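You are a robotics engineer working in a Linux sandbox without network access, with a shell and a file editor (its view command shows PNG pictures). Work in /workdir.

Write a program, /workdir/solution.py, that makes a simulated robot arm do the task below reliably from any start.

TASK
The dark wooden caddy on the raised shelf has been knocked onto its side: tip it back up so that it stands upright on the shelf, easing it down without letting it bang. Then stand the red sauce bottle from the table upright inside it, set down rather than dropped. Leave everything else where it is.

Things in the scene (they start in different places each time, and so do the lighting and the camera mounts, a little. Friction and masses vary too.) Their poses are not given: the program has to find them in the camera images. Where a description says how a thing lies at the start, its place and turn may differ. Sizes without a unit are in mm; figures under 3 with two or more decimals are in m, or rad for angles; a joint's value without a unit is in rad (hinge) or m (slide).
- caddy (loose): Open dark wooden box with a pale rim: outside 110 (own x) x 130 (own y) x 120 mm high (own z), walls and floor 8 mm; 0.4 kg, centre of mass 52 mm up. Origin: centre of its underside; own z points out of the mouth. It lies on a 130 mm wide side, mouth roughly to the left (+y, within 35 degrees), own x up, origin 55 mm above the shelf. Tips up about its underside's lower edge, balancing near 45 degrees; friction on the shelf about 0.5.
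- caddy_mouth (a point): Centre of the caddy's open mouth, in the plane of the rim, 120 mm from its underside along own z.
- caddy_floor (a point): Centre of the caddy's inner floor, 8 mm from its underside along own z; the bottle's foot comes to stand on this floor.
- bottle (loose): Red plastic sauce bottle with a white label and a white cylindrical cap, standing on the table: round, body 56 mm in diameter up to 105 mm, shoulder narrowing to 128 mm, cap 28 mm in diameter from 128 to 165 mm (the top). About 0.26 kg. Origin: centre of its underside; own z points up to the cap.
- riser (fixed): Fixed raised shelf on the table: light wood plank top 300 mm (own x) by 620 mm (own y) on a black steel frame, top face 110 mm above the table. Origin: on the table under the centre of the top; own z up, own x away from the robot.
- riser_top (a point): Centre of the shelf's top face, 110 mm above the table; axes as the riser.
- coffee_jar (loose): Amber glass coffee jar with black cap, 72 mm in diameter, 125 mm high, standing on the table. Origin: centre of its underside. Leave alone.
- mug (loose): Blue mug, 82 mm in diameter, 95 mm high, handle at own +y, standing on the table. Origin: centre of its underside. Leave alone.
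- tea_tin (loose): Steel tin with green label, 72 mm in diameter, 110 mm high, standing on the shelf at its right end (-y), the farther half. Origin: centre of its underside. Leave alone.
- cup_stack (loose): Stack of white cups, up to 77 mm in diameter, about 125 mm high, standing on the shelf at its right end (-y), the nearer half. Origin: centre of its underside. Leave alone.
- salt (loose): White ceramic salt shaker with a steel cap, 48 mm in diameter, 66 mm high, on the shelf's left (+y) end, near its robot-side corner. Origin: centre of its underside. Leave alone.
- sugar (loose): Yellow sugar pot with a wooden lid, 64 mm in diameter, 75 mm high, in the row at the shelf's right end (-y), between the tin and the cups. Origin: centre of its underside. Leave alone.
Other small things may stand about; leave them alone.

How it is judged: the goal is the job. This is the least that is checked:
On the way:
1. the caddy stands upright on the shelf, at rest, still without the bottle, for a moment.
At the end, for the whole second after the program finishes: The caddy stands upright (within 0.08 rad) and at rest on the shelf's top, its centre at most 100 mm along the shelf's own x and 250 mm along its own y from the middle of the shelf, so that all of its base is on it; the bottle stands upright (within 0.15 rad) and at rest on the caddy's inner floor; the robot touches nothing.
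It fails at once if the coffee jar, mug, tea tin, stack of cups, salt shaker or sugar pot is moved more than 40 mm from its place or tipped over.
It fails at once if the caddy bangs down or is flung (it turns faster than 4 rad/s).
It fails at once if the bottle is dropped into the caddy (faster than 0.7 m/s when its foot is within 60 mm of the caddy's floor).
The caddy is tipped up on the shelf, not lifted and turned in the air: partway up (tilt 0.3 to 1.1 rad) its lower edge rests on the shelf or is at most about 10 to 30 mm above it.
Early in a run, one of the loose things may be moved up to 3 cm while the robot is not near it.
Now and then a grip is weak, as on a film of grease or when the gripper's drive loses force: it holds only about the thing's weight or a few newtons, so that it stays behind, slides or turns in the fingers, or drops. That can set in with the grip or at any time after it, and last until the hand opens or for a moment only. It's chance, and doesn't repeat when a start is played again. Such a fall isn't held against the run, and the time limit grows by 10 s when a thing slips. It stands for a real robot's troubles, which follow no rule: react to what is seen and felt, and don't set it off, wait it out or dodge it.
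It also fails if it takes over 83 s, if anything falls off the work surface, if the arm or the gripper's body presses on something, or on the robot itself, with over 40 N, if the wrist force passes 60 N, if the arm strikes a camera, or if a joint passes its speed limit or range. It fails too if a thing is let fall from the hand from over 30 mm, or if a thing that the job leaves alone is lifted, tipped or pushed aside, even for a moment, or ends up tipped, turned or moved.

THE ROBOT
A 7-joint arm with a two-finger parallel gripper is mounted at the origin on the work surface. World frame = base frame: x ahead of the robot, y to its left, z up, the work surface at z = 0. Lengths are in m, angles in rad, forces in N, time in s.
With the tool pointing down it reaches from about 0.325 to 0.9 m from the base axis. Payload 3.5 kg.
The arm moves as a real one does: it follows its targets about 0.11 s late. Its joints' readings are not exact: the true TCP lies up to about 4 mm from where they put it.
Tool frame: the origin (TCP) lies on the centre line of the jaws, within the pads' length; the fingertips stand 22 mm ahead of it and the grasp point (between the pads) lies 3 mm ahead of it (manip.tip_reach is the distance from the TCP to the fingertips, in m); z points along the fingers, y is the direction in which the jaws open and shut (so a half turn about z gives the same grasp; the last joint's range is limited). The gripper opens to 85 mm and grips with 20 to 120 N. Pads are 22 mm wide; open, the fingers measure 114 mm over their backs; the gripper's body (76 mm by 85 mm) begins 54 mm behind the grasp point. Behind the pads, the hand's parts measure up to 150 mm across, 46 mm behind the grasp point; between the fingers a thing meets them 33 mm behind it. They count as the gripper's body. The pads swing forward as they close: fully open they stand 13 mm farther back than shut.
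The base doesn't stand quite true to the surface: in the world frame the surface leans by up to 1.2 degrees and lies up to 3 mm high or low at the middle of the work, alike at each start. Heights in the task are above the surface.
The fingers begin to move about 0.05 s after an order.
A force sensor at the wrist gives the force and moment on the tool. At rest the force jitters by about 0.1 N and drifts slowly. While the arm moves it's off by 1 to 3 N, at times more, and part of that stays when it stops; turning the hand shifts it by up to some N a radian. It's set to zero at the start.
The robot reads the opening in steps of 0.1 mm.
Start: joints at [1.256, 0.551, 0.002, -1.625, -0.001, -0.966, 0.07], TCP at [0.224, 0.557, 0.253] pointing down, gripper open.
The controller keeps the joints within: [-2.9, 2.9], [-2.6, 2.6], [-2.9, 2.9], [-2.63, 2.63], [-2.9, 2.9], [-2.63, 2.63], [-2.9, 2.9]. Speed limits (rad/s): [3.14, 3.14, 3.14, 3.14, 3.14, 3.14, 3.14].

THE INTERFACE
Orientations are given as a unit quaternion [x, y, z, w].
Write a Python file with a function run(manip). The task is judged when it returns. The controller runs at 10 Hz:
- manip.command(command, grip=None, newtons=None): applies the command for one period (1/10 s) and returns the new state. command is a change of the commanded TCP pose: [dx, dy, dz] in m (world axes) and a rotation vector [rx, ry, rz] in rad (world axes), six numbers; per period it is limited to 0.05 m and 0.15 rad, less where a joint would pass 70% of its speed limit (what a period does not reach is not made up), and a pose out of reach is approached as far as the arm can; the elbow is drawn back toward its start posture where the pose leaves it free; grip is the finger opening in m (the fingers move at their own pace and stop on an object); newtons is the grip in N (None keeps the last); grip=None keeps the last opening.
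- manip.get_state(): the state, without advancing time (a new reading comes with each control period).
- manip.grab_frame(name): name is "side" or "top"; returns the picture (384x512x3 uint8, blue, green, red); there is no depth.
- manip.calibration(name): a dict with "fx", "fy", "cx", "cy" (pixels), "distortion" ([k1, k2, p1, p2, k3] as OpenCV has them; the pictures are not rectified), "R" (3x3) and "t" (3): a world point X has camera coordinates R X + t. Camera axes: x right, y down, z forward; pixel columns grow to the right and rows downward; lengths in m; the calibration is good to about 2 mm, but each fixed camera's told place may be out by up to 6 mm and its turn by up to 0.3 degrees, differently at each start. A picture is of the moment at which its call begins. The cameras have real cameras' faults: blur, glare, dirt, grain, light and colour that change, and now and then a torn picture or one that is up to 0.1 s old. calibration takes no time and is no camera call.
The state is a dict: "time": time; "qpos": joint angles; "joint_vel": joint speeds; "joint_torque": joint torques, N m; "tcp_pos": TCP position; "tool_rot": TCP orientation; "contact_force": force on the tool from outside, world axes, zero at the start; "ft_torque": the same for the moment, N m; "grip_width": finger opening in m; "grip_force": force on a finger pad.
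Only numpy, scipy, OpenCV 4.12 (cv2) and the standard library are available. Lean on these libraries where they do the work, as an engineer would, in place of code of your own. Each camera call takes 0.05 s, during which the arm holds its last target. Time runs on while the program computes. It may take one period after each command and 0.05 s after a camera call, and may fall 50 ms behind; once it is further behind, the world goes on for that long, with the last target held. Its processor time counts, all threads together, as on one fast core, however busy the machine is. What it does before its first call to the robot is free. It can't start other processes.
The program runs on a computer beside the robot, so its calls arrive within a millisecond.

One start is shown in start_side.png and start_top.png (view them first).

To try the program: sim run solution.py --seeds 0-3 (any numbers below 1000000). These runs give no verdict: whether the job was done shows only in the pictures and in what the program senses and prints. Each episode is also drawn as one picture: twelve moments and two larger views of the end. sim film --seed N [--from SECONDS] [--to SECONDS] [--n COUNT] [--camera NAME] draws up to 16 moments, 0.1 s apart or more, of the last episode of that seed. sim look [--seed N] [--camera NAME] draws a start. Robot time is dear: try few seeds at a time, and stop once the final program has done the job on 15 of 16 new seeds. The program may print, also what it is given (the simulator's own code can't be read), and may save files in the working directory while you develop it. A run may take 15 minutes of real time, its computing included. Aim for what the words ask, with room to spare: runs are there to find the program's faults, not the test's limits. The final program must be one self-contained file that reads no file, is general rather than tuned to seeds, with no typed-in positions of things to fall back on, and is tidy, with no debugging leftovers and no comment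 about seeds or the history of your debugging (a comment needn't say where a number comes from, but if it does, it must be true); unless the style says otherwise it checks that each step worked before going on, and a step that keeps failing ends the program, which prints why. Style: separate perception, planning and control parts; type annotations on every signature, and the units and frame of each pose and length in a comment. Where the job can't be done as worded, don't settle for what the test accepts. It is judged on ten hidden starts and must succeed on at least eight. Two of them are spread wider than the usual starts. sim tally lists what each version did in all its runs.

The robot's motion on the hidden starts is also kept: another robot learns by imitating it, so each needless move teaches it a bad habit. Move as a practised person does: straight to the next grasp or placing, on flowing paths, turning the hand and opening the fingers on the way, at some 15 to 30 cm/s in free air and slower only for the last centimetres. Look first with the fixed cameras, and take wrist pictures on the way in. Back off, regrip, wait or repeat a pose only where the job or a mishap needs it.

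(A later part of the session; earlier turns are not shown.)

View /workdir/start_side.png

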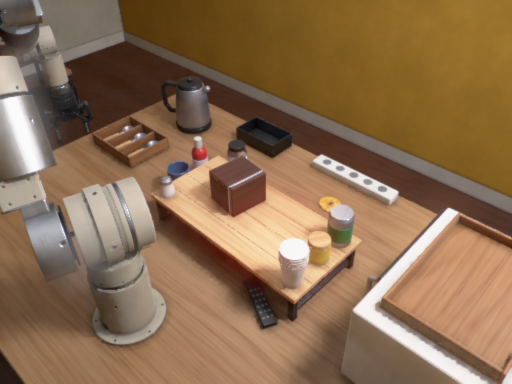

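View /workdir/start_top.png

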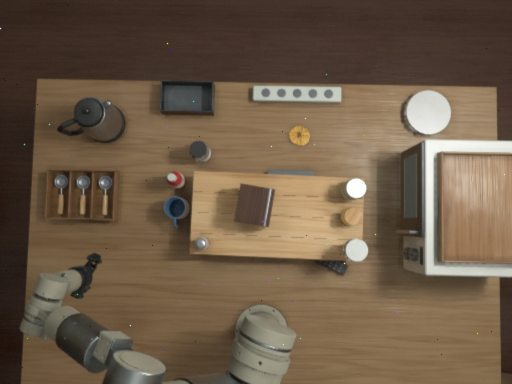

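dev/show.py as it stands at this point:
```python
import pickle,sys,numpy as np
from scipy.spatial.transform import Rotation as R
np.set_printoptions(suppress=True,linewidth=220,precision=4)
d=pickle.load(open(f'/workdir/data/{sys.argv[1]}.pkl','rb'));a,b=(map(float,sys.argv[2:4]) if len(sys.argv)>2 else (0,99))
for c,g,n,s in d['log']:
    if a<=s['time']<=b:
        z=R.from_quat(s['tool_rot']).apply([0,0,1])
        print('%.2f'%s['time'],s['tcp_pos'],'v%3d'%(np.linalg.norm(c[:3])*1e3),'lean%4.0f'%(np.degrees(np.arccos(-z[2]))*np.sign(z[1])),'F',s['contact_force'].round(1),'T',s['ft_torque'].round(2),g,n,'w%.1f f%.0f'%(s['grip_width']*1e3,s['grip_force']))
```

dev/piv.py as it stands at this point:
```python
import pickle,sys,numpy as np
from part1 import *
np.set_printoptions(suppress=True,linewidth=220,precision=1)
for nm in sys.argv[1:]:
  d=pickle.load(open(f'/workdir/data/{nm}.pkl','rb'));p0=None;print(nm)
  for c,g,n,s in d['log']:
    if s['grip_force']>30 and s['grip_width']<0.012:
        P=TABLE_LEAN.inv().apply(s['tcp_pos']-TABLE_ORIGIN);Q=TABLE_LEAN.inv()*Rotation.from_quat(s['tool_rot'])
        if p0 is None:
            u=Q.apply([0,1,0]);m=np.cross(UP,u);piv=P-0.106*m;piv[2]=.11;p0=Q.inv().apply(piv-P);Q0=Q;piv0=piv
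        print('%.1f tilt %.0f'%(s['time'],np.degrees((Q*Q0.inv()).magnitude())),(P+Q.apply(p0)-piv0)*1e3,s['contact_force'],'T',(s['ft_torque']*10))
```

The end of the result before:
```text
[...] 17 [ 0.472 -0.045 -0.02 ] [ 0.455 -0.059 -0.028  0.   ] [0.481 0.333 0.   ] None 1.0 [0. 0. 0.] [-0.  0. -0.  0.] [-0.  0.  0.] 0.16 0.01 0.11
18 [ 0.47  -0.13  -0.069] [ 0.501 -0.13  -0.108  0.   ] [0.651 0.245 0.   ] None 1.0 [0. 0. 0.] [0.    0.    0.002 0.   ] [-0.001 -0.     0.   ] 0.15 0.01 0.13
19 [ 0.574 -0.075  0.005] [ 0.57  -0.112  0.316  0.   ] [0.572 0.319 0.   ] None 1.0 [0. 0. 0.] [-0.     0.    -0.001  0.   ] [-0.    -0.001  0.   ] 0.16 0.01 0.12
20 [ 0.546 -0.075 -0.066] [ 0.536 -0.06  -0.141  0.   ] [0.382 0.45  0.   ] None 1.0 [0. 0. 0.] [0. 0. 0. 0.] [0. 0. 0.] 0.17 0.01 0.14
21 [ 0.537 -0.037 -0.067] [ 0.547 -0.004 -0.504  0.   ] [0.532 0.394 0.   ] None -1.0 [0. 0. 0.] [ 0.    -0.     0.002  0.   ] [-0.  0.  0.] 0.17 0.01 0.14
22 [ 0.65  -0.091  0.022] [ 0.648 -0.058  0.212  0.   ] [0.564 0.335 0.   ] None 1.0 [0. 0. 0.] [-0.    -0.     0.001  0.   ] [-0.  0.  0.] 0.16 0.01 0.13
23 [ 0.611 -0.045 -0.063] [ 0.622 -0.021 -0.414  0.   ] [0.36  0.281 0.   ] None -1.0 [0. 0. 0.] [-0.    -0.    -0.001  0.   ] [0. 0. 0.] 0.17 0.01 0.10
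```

```bash
cd /workdir; cat solution.py dev/wrap.py > dev/try.py; sim run dev/try.py --seeds 1-4
```

```text
seed 1: ran (18.9 s, 0.1 s of it while the program computed)
  peaks (forces smoothed over 0.04 s; joint_speed as a share of its limit): {'wrist_N': 7.21, 'joint_speed': 0.29}
  printed:
    0.0  caddy 2 0.63 [ 0.562 -0.163 -0.097  0.   ]
    0.0  bottle 0.96 [0.95 0.98] [0.456 0.32  0.   ] 
    0.0  caddy 2 0.74 [ 0.561 -0.158 -0.11   0.   ]
    3.1  caddy 1 0.72 [ 0.561 -0.158 -0.118  0.   ]
    7.5  caddy 2 0.60 [ 0.563 -0.16  -0.11   1.55 ]
    7.8  bottle 0.94 [0.94 0.93] [0.479 0.309 0.   ] 
    7.8  bottle 0.93 [0.94 0.92] [0.479 0.309 0.   ] 
    11.7  caddy 2 0.72 [ 0.564 -0.158 -0.107  1.571]
    17.6  bottle 0.94 [0.94] [ 0.56  -0.213  0.118] 
    17.6 Done: the bottle stands in the upright caddy.
    17.6 log run_88706
seed 2: ran (21.69 s, 0.19 s of it while the program computed)
  peaks (forces smoothed over 0.04 s; joint_speed as a share of its limit): {'wrist_N': 45.66, 'joint_speed': 0.35}
  printed:
    0.0  caddy 2 0.65 [ 0.632 -0.122 -0.548  0.   ]
    0.0  bottle 0.94 [0.94 0.95] [0.397 0.329 0.   ] 
    0.0  caddy 2 0.63 [ 0.626 -0.124 -0.549  0.   ]
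    3.0  caddy 1 0.67 [ 0.625 -0.124 -0.548  0.   ]
    7.5  caddy 2 0.55 [ 0.626 -0.131 -0.551  1.545]
    7.8  bottle 0.95 [0.93 0.97] [0.412 0.34  0.   ] 
    7.8  bottle 0.95 [0.94 0.97] [0.412 0.34  0.   ] 
    11.4  caddy 2 0.71 [ 0.628 -0.129 -0.55   1.571]
    12.2 Trying again: the bottle slipped from the fingers.
    13.1  caddy 2 0.71 [ 0.628 -0.129 -0.549  1.571]
    13.1  bottle 0.88 [0.88 0.88] [0.416 0.34  0.   ] 
    13.1  bottle 0.88 [0.88 0.89] [0.416 0.34  0.   ] 
    13.1  bottle 0.52 [0.52 0.2 ] [0.477 0.425 0.028] [-0.61 -0.79  0.  ]
    14.8  caddy 2 0.70 [ 0.628 -0.13  -0.55   1.571]
    20.3  bottle 0.85 [0.85] [ 0.609 -0.177  0.118] 
    20.3 Done: the bottle stands in the upright caddy.
    20.3 log run_48035
seed 3: ran (18.29 s, 0.09 s of it while the program computed)
  peaks (forces smoothed over 0.04 s; joint_speed as a share of its limit): {'wrist_N': 15.42, 'joint_speed': 0.27}
  printed:
    0.0  caddy 2 0.58 [ 0.552 -0.077 -0.383  0.   ]
    0.0  bottle 0.94 [0.94 0.95] [0.514 0.402 0.   ] 
    0.0  caddy 2 0.58 [ 0.551 -0.074 -0.382  0.   ]
    3.0  caddy 1 0.65 [ 0.552 -0.075 -0.369  0.   ]
    7.4  caddy 2 0.60 [ 0.55  -0.082 -0.382  1.544]
    7.7  bottle 0.92 [0.93 0.91] [0.535 0.393 0.   ] 
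    7.7  bottle 0.92 [0.93 0.9 ] [0.535 0.393 0.   ] 
    11.5  caddy 2 0.72 [ 0.551 -0.079 -0.377  1.571]
    16.9  bottle 0.78 [0.78] [ 0.537 -0.127  0.118] 
    16.9 Done: the bottle stands in the upright caddy.
    16.9 log run_43551
seed 4: ran (20.17 s, 0.07 s of it while the program computed)
  peaks (forces smoothed over 0.04 s; joint_speed as a share of its limit): {'wrist_N': 8.21, 'joint_speed': 0.27}
  printed:
    0.0  caddy 2 0.65 [ 0.56  -0.162 -0.459  0.   ]
    0.0  bottle 0.94 [0.94 0.95] [0.486 0.494 0.   ] 
    0.0  caddy 2 0.69 [ 0.562 -0.169 -0.456  0.   ]
    3.3  caddy 1 0.63 [ 0.561 -0.169 -0.458  0.   ]
    7.7  caddy 2 0.61 [ 0.559 -0.178 -0.465  1.545]
    8.0  bottle 0.95 [ 0.95 -0.1 ] [0.504 0.484 0.   ] 
    8.0  bottle 0.95 [0.95 0.01] [0.504 0.484 0.   ] 
    12.4  caddy 2 0.70 [ 0.561 -0.175 -0.457  1.571]
    18.8  bottle 0.81 [0.81] [ 0.539 -0.223  0.118] 
    18.8 Done: the bottle stands in the upright caddy.
    18.8 log run_98678
seed 1 drawn, picture: /workdir/pics/film_30_1.png
seed 2 drawn, picture: /workdir/pics/film_30_2.png
seed 3 drawn, picture: /workdir/pics/film_30_3.png
seed 4 drawn, picture: /workdir/pics/film_30_4.png
4 run
```

```bash
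cd /workdir; python3 dev/show.py run_48035 11 16.5;  python3 dev/show.py run_48035 18 21; cd dev; python3 piv.py run_48035 run_43551 | awk 'NR%2'
```

View /workdir/pics/film_30_2.png

```text
11.06 [0.411  0.3433 0.1644] v  9 lean  -1 F [-0.3  0.   0.5] T [ 0.02  0.03 -0.  ] 0.07 60.0 w69.9 f0
11.16 [0.4118 0.3428 0.1549] v  8 lean  -1 F [-0.   0.4  0.2] T [0.02 0.02 0.  ] 0.07 60.0 w69.9 f0
11.26 [0.4113 0.3421 0.1458] v  3 lean  -1 F [-0.   0.2 -0.6] T [0.02 0.01 0.01] 0.07 60.0 w69.9 f0
11.36 [0.411  0.3416 0.1415] v  0 lean  -1 F [-0.1 -0.1 -0.7] T [ 0.03 -0.01 -0.  ] 0.0 20.0 w64.2 f0
11.56 [0.4111 0.3419 0.1416] v  0 lean  -1 F [-1.4 -0.5  0. ] T [-0.04  0.15 -0.  ] 0.0 20.0 w34.3 f0
11.66 [0.4112 0.3422 0.142 ] v  0 lean  -1 F [-0.7  0.8 -3.1] T [0.09 0.14 0.  ] 0.0 20.0 w27.5 f21
11.76 [0.4111 0.3421 0.1421] v  3 lean  -1 F [ 0.2  0.3 -3.7] T [0.04 0.02 0.  ] 0.0 20.0 w27.5 f21
11.86 [0.4109 0.3419 0.1451] v 10 lean  -1 F [ 0.8 -0.3 -2.5] T [ 0.03 -0.15  0.01] 0.0 20.0 w27.5 f20
11.96 [0.4104 0.3418 0.1551] v 17 lean  -1 F [ 0.3  0.3 -1.8] T [ 0.01 -0.07  0.01] 0.0 20.0 w27.2 f20
12.06 [0.4103 0.3423 0.1727] v 24 lean  -1 F [ 0.1  0.2 -2.7] T [-0.01 -0.01 -0.  ] 0.0 20.0 w26.4 f20
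12.16 [0.4105 0.3429 0.1966] v 27 lean  -1 F [ 0.1  0.8 -0.9] T [ 0.02  0.01 -0.  ] 0.0 20.0 w12.9 f0
12.26 [0.4123 0.345  0.2221] v  0 lean  -1 F [ 0.9 -0.5  2.7] T [ 0.03 -0.01  0.01] 0.07 20.0 w10.7 f0
12.36 [0.4116 0.3451 0.2275] v  0 lean  -1 F [-0.1  0.6  0.7] T [ 0.01  0.03 -0.  ] 0.07 20.0 w25.6 f0
12.46 [0.4095 0.343  0.2245] v  3 lean  -1 F [ 0.1 -0.3 -0.3] T [-0.    0.03  0.01] 0.07 20.0 w40.6 f0
12.56 [0.4091 0.3427 0.2264] v  9 lean  -1 F [-0.1 -0.2 -0.8] T [-0.02  0.02 -0.  ] 0.07 20.0 w55.5 f0
12.66 [0.4094 0.3432 0.2356] v 15 lean  -1 F [ 0.1 -0.4 -0.5] T [0.01 0.03 0.01] 0.07 20.0 w69.3 f0
12.76 [0.4101 0.3442 0.2514] v 15 lean  -1 F [ 0.5 -0.1  0.6] T [ 0.02  0.02 -0.  ] 0.07 20.0 w69.9 f0
12.86 [0.4103 0.3448 0.2676] v 14 lean  -1 F [-0.1  1.3  0.2] T [-0.01  0.02 -0.01] 0.07 20.0 w69.9 f0
12.96 [0.4103 0.3451 0.2822] v  9 lean  -1 F [ 0.4 -0.3  0.6] T [ 0.01  0.01 -0.  ] 0.07 20.0 w69.9 f0
13.06 [0.4102 0.3453 0.2919] v  3 lean  -1 F [0.2 0.  0.8] T [ 0.02  0.03 -0.01] 0.07 20.0 w69.9 f0
13.54 [0.4094 0.3446 0.2949] v  3 lean  -1 F [-0.5 -0.   0.3] T [-0.01  0.04  0.  ] 0.07 20.0 w69.9 f0
13.64 [0.4104 0.3453 0.2918] v 10 lean  -1 F [0.4 0.  1.2] T [0.03 0.03 0.01] 0.07 20.0 w69.9 f0
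13.74 [0.4106 0.3451 0.2816] v 15 lean  -1 F [-0.3 -0.7 -0.1] T [ 0.01  0.02 -0.01] 0.07 20.0 w69.9 f0
13.84 [0.4105 0.3443 0.266 ] v 15 lean  -1 F [-0.2 -0.7 -0.1] T [-0.    0.03 -0.01] 0.07 20.0 w69.9 f0
13.94 [0.4109 0.3438 0.2497] v 15 lean  -1 F [0.1 0.5 0.2] T [-0.    0.02 -0.  ] 0.07 20.0 w69.9 f0
14.04 [0.4117 0.3436 0.2337] v 15 lean  -1 F [-0.3  0.   0.1] T [0.01 0.02 0.01] 0.07 20.0 w69.9 f0
14.14 [0.4125 0.3435 0.218 ] v 15 lean  -1 F [0.5 0.2 0.5] T [0.   0.03 0.01] 0.07 20.0 w69.9 f0
14.24 [0.4133 0.3433 0.2023] v 15 lean  -1 F [-0.6  0.  -0.1] T [0.   0.03 0.01] 0.07 20.0 w69.9 f0
14.34 [0.4138 0.343  0.1869] v 11 lean  -1 F [ 0.3  0.4 -1.3] T [ 0.01  0.03 -0.01] 0.07 20.0 w69.9 f0
14.44 [0.4142 0.3427 0.1745] v  9 lean  -1 F [ 0.  -0.3  0.2] T [0.01 0.03 0.01] 0.07 20.0 w69.9 f0
14.54 [0.4148 0.3429 0.1651] v  9 lean  -1 F [-0.8 -0.3 -0.4] T [0.03 0.03 0.01] 0.07 20.0 w69.9 f0
14.64 [0.4152 0.3429 0.1562] v  9 lean  -1 F [-0.4  0.8  0.4] T [0.01 0.01 0.01] 0.07 20.0 w69.9 f0
14.74 [0.4148 0.3425 0.1475] v  3 lean  -1 F [-0.1  0.1 -0.1] T [0.01 0.02 0.  ] 0.07 20.0 w69.9 f0
14.84 [0.4147 0.3422 0.1432] v  0 lean  -1 F [-0.3 -0.  -0.7] T [-0.    0.01  0.  ] 0.0 20.0 w64.2 f0
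15.04 [0.4148 0.3422 0.1429] v  0 lean  -1 F [-1.9 -0.3  0.2] T [0.01 0.17 0.02] 0.0 20.0 w34.3 f0
15.14 [0.4148 0.3424 0.143 ] v  0 lean  -1 F [-0.5  0.7 -3.1] T [ 0.09  0.12 -0.01] 0.0 20.0 w27.5 f21
15.24 [0.415  0.3424 0.1433] v  3 lean  -1 F [-0.2  0.2 -3.5] T [ 0.07 -0.01  0.03] 0.0 20.0 w27.5 f21
15.34 [0.4147 0.3422 0.1462] v  9 lean  -1 F [ 0.3  1.2 -2.4] T [ 0.09 -0.03 -0.01] 0.0 20.0 w27.3 f20
15.44 [0.4146 0.3421 0.1562] v 16 lean  -1 F [ 0.7  0.5 -6.5] T [ 0.07 -0.06 -0.  ] 0.0 20.0 w27.2 f21
15.54 [0.4142 0.3424 0.1732] v 23 lean  -1 F [-0.5 -0.1 -4.8] T [ 0.01  0.03 -0.01] 0.0 20.0 w27.2 f21
15.64 [0.4143 0.343  0.1967] v 27 lean  -1 F [ 0.  -0.2 -3.6] T [0.01 0.04 0.  ] 0.0 20.0 w27.2 f21
15.74 [0.4145 0.3438 0.2243] v 27 lean  -1 F [ 0.3  0.5 -2.6] T [0.03 0.02 0.  ] 0.0 20.0 w27.2 f21
15.84 [0.4144 0.3442 0.2524] v 27 lean  -1 F [-0.2  0.2 -2.8] T [0.02 0.03 0.01] 0.0 20.0 w27.2 f21
15.94 [0.4143 0.344  0.2802] v 27 lean  -1 F [ 1.5  0.8 -2.8] T [ 0.02  0.03 -0.01] 0.0 20.0 w27.2 f21
16.04 [0.4139 0.3439 0.3078] v 27 lean  -1 F [ 0.3 -0.9 -3.2] T [-0.05  0.03  0.  ] 0.0 20.0 w27.2 f21
16.14 [0.4131 0.3447 0.3351] v 27 lean  -1 F [-1.7  0.8 -3.5] T [0.08 0.08 0.01] 0.0 20.0 w27.2 f21
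16.24 [0.4138 0.3422 0.3621] v 27 lean  -1 F [ 0.   0.5 -2.9] T [ 0.12  0.11 -0.01] 0.0 20.0 w27.2 f21
16.34 [0.4169 0.334  0.3876] v 26 lean  -1 F [ 0.5  0.5 -1.5] T [ 0.1   0.08 -0.01] 0.0 20.0 w27.2 f21
16.44 [0.4225 0.3189 0.4085] v 27 lean  -1 F [-0.4  1.5 -2.6] T [ 0.14  0.08 -0.  ] 0.0 20.0 w27.2 f21
18.04 [ 0.5692 -0.0943  0.4354] v 27 lean  -1 F [-0.6 -0.9 -2.7] T [0.03 0.04 0.01] 0.0 20.0 w27.2 f21
18.14 [ 0.5786 -0.1198  0.4353] v 25 lean  -1 F [ 0.6  0.3 -3.3] T [-0.01  0.01  0.  ] 0.0 20.0 w27.2 f21
18.24 [ 0.5871 -0.1431  0.4319] v 19 lean  -1 F [ 2.2 -0.7 -2.1] T [-0.1  -0.18  0.  ] 0.0 20.0 w27.2 f21
18.34 [ 0.5924 -0.1599  0.4217] v 19 lean  -1 F [ 1.5 -1.6 -2.7] T [-0.08 -0.06  0.01] 0.0 20.0 w27.2 f21
18.44 [ 0.5965 -0.1688  0.4053] v 19 lean  -1 F [ 1.  -0.2 -2.2] T [-0.08 -0.08  0.  ] 0.0 20.0 w27.2 f21
18.54 [ 0.5972 -0.1714  0.3858] v 19 lean  -1 F [ 0.1  0.6 -4.1] T [0.03 0.01 0.  ] 0.0 20.0 w27.2 f21
18.64 [ 0.5973 -0.1718  0.3667] v 19 lean  -1 F [ 0.2  0.4 -2.9] T [ 0.02  0.03 -0.01] 0.0 20.0 w27.2 f21
18.74 [ 0.5974 -0.1716  0.3473] v 19 lean  -1 F [ 0.7  1.2 -3.4] T [0.03 0.04 0.  ] 0.0 20.0 w27.2 f21
18.84 [ 0.5972 -0.1715  0.3284] v 14 lean  -1 F [ 0.8  0.2 -4.5] T [0.01 0.02 0.01] 0.0 20.0 w27.2 f21
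18.94 [ 0.5968 -0.1715  0.3137] v  8 lean  -1 F [-0.1  0.6 -4.4] T [0.04 0.06 0.01] 0.0 20.0 w27.2 f21
19.04 [ 0.5976 -0.1718  0.3051] v  6 lean  -1 F [-0.3 -0.  -3.9] T [0.03 0.   0.  ] 0.0 20.0 w27.2 f21
19.14 [ 0.5983 -0.1723  0.2987] v  6 lean  -1 F [ 0.2 -0.2 -3.4] T [ 0.03  0.01 -0.01] 0.0 20.0 w27.2 f21
19.24 [ 0.5982 -0.1728  0.2919] v  6 lean  -1 F [-0.3 -0.7 -2.9] T [ 0.01  0.01 -0.01] 0.0 20.0 w27.2 f21
19.34 [ 0.5979 -0.1729  0.2846] v  6 lean  -1 F [-0.2 -0.2 -3.3] T [0.01 0.03 0.  ] 0.0 20.0 w27.2 f21
19.44 [ 0.5989 -0.1745  0.2837] v  4 lean  -1 F [-4.5  6.1 40.5] T [ 0.95  1.24 -0.03] 0.0 20.0 w27.2 f26
19.54 [ 0.5997 -0.1754  0.2836] v  8 lean  -2 F [-6.8  6.  44.2] T [ 0.97  1.58 -0.05] 0.0 20.0 w27.2 f27
19.64 [ 0.5994 -0.1748  0.282 ] v  0 lean  -1 F [-2.3  0.6 -0.2] T [ 0.1   0.21 -0.01] 0.07 20.0 w33.1 f0
19.74 [ 0.5995 -0.1747  0.2817] v  0 lean  -1 F [-0.4  0.2  0.3] T [ 0.03  0.02 -0.  ] 0.07 20.0 w47.8 f0
19.84 [ 0.599  -0.1748  0.2814] v  2 lean  -1 F [-0.3 -0.2 -0.7] T [0.03 0.02 0.  ] 0.07 20.0 w62.6 f0
19.94 [ 0.5978 -0.1743  0.2837] v  9 lean  -1 F [-0.3  0.4 -1.2] T [ 0.03  0.05 -0.01] 0.07 20.0 w69.9 f0
20.04 [ 0.5978 -0.1742  0.2928] v 14 lean  -1 F [-0.4  0.3 -0.6] T [ 0.02  0.03 -0.01] 0.07 20.0 w69.9 f0
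20.14 [ 0.5988 -0.1743  0.3082] v 14 lean  -1 F [ 0.5  0.5 -0.1] T [ 0.02  0.02 -0.  ] 0.07 20.0 w69.9 f0
20.24 [ 0.5995 -0.1743  0.3234] v  8 lean  -2 F [0.4 0.2 0.3] T [0.04 0.01 0.  ] 0.07 20.0 w69.9 f0
20.34 [ 0.5994 -0.1741  0.3324] v  2 lean  -2 F [ 0.2 -0.5  0.6] T [0.03 0.01 0.  ] 0.07 20.0 w69.9 f0
run_48035
4.4 tilt 0 [ 0.  -0.1  0. ] [0.8 0.1 2.9] T [ 2.7 -1.6  1. ]
4.6 tilt 1 [-0.5  0.4 -0.9] [ 1.9 -0.8  3.4] T [-6.  -0.1  5.3]
4.8 tilt 4 [-1.   1.5 -0.8] [ 0.3 -1.1  1. ] T [-1.  -0.9  1.2]
5.0 tilt 8 [-0.6  2.3 -0.6] [-0.9 -0.6 -1.5] T [ 3.5 -2.5 -0.6]
5.2 tilt 14 [-0.1  2.7 -0.6] [-0.6 -0.5 -2.5] T [ 6.9 -3.3 -0.4]
5.4 tilt 21 [ 0.1  2.2 -0.2] [ 0.2  0.6 -4.8] T [11.2 -3.3  0.2]
5.6 tilt 28 [-0.2  1.4  0.2] [-0.9  0.8 -3.9] T [ 9.1 -2.3  0.3]
5.8 tilt 36 [-0.4  1.2 -0.2] [ 0.5 -0.5 -3.8] T [ 7.1 -1.   0. ]
6.0 tilt 45 [-0.7  1.  -0.8] [-0.8  0.5 -4.5] T [5.  0.5 0.1]
6.2 tilt 53 [-0.8  0.9 -1.7] [ 0.   0.3 -4.1] T [3.1 1.7 0.1]
6.4 tilt 61 [-0.4  1.  -2.2] [-1.2  1.3 -1.3] T [2.3 2.4 0.2]
6.6 tilt 69 [ 0.1  1.2 -2.3] [-0.8  1.1  3.4] T [5.4 2.9 1.2]
6.8 tilt 76 [ 0.5  1.4 -2.2] [-1.5  2.   7.3] T [9.2 1.5 2.4]
7.0 tilt 81 [ 1.5  0.3 -1.9] [0.2 1.3 2. ] T [5.1 0.6 1. ]
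7.2 tilt 86 [ 1.6  0.2 -1.7] [0.7 0.8 4.5] T [ 6.8 -2.2  0.4]
7.4 tilt 89 [ 1.7  0.3 -1.6] [0.8 0.4 5. ] T [ 6.5 -4.6 -1.1]
run_43551
4.3 tilt 0 [-0.  0. -0.] [ 0.7 -0.7  1.1] T [ 3.2 -2.5  2.1]
4.5 tilt 1 [-0.3  1.  -0.7] [ 0.1 -0.9  1.4] T [-3.3 -0.8  3. ]
4.7 tilt 4 [-0.3  2.1 -0.5] [-0.5 -0.3 -1.6] T [ 4.5 -1.9  0.1]
4.9 tilt 9 [ 0.3  1.4 -0.1] [-0.7  0.3 -4.3] T [10.8 -5.2 -0.3]
5.1 tilt 14 [ 0.4  1.4 -0.3] [ 0.   0.2 -4.3] T [10.7 -6.1  0. ]
5.3 tilt 21 [ 0.2  1.3 -0.6] [-0.2  0.1 -4.6] T [ 9.7 -6.5  0. ]
5.5 tilt 28 [-0.1  0.8 -0.8] [ 0.6  0.1 -5.7] T [ 8.  -5.7  0.2]
5.7 tilt 37 [-0.5  0.5 -1.4] [-0.3  0.7 -4.2] T [ 5.8 -4.9  0.1]
5.9 tilt 45 [-0.7  0.2 -2.2] [ 0.3  0.9 -3.6] T [ 3.7 -3.2 -0.1]
6.1 tilt 53 [-0.5  0.2 -2.8] [ 0.2 -0.  -0.7] T [ 3.4 -0.8 -0.4]
6.3 tilt 61 [-0.   0.5 -2.9] [0.1 1.5 1.6] T [ 5.3  0.1 -0.7]
6.5 tilt 69 [ 0.4  0.7 -3. ] [0.2 1.9 4.6] T [ 8.8 -0.8 -1. ]
6.7 tilt 76 [ 0.7  0.6 -2.8] [0.8 2.2 3.9] T [ 8.9 -0.3 -0.9]
6.9 tilt 82 [ 0.7  0.3 -2.7] [0.8 2.1 4.6] T [10.4 -2.1 -1.5]
7.1 tilt 86 [ 0.8  0.5 -2.6] [2.4 1.5 5.5] T [12.  -5.4 -2.7]
7.3 tilt 89 [ 0.5  0.5 -2.4] [2.  0.7 6.4] T [11.2 -6.4 -3.7]
```

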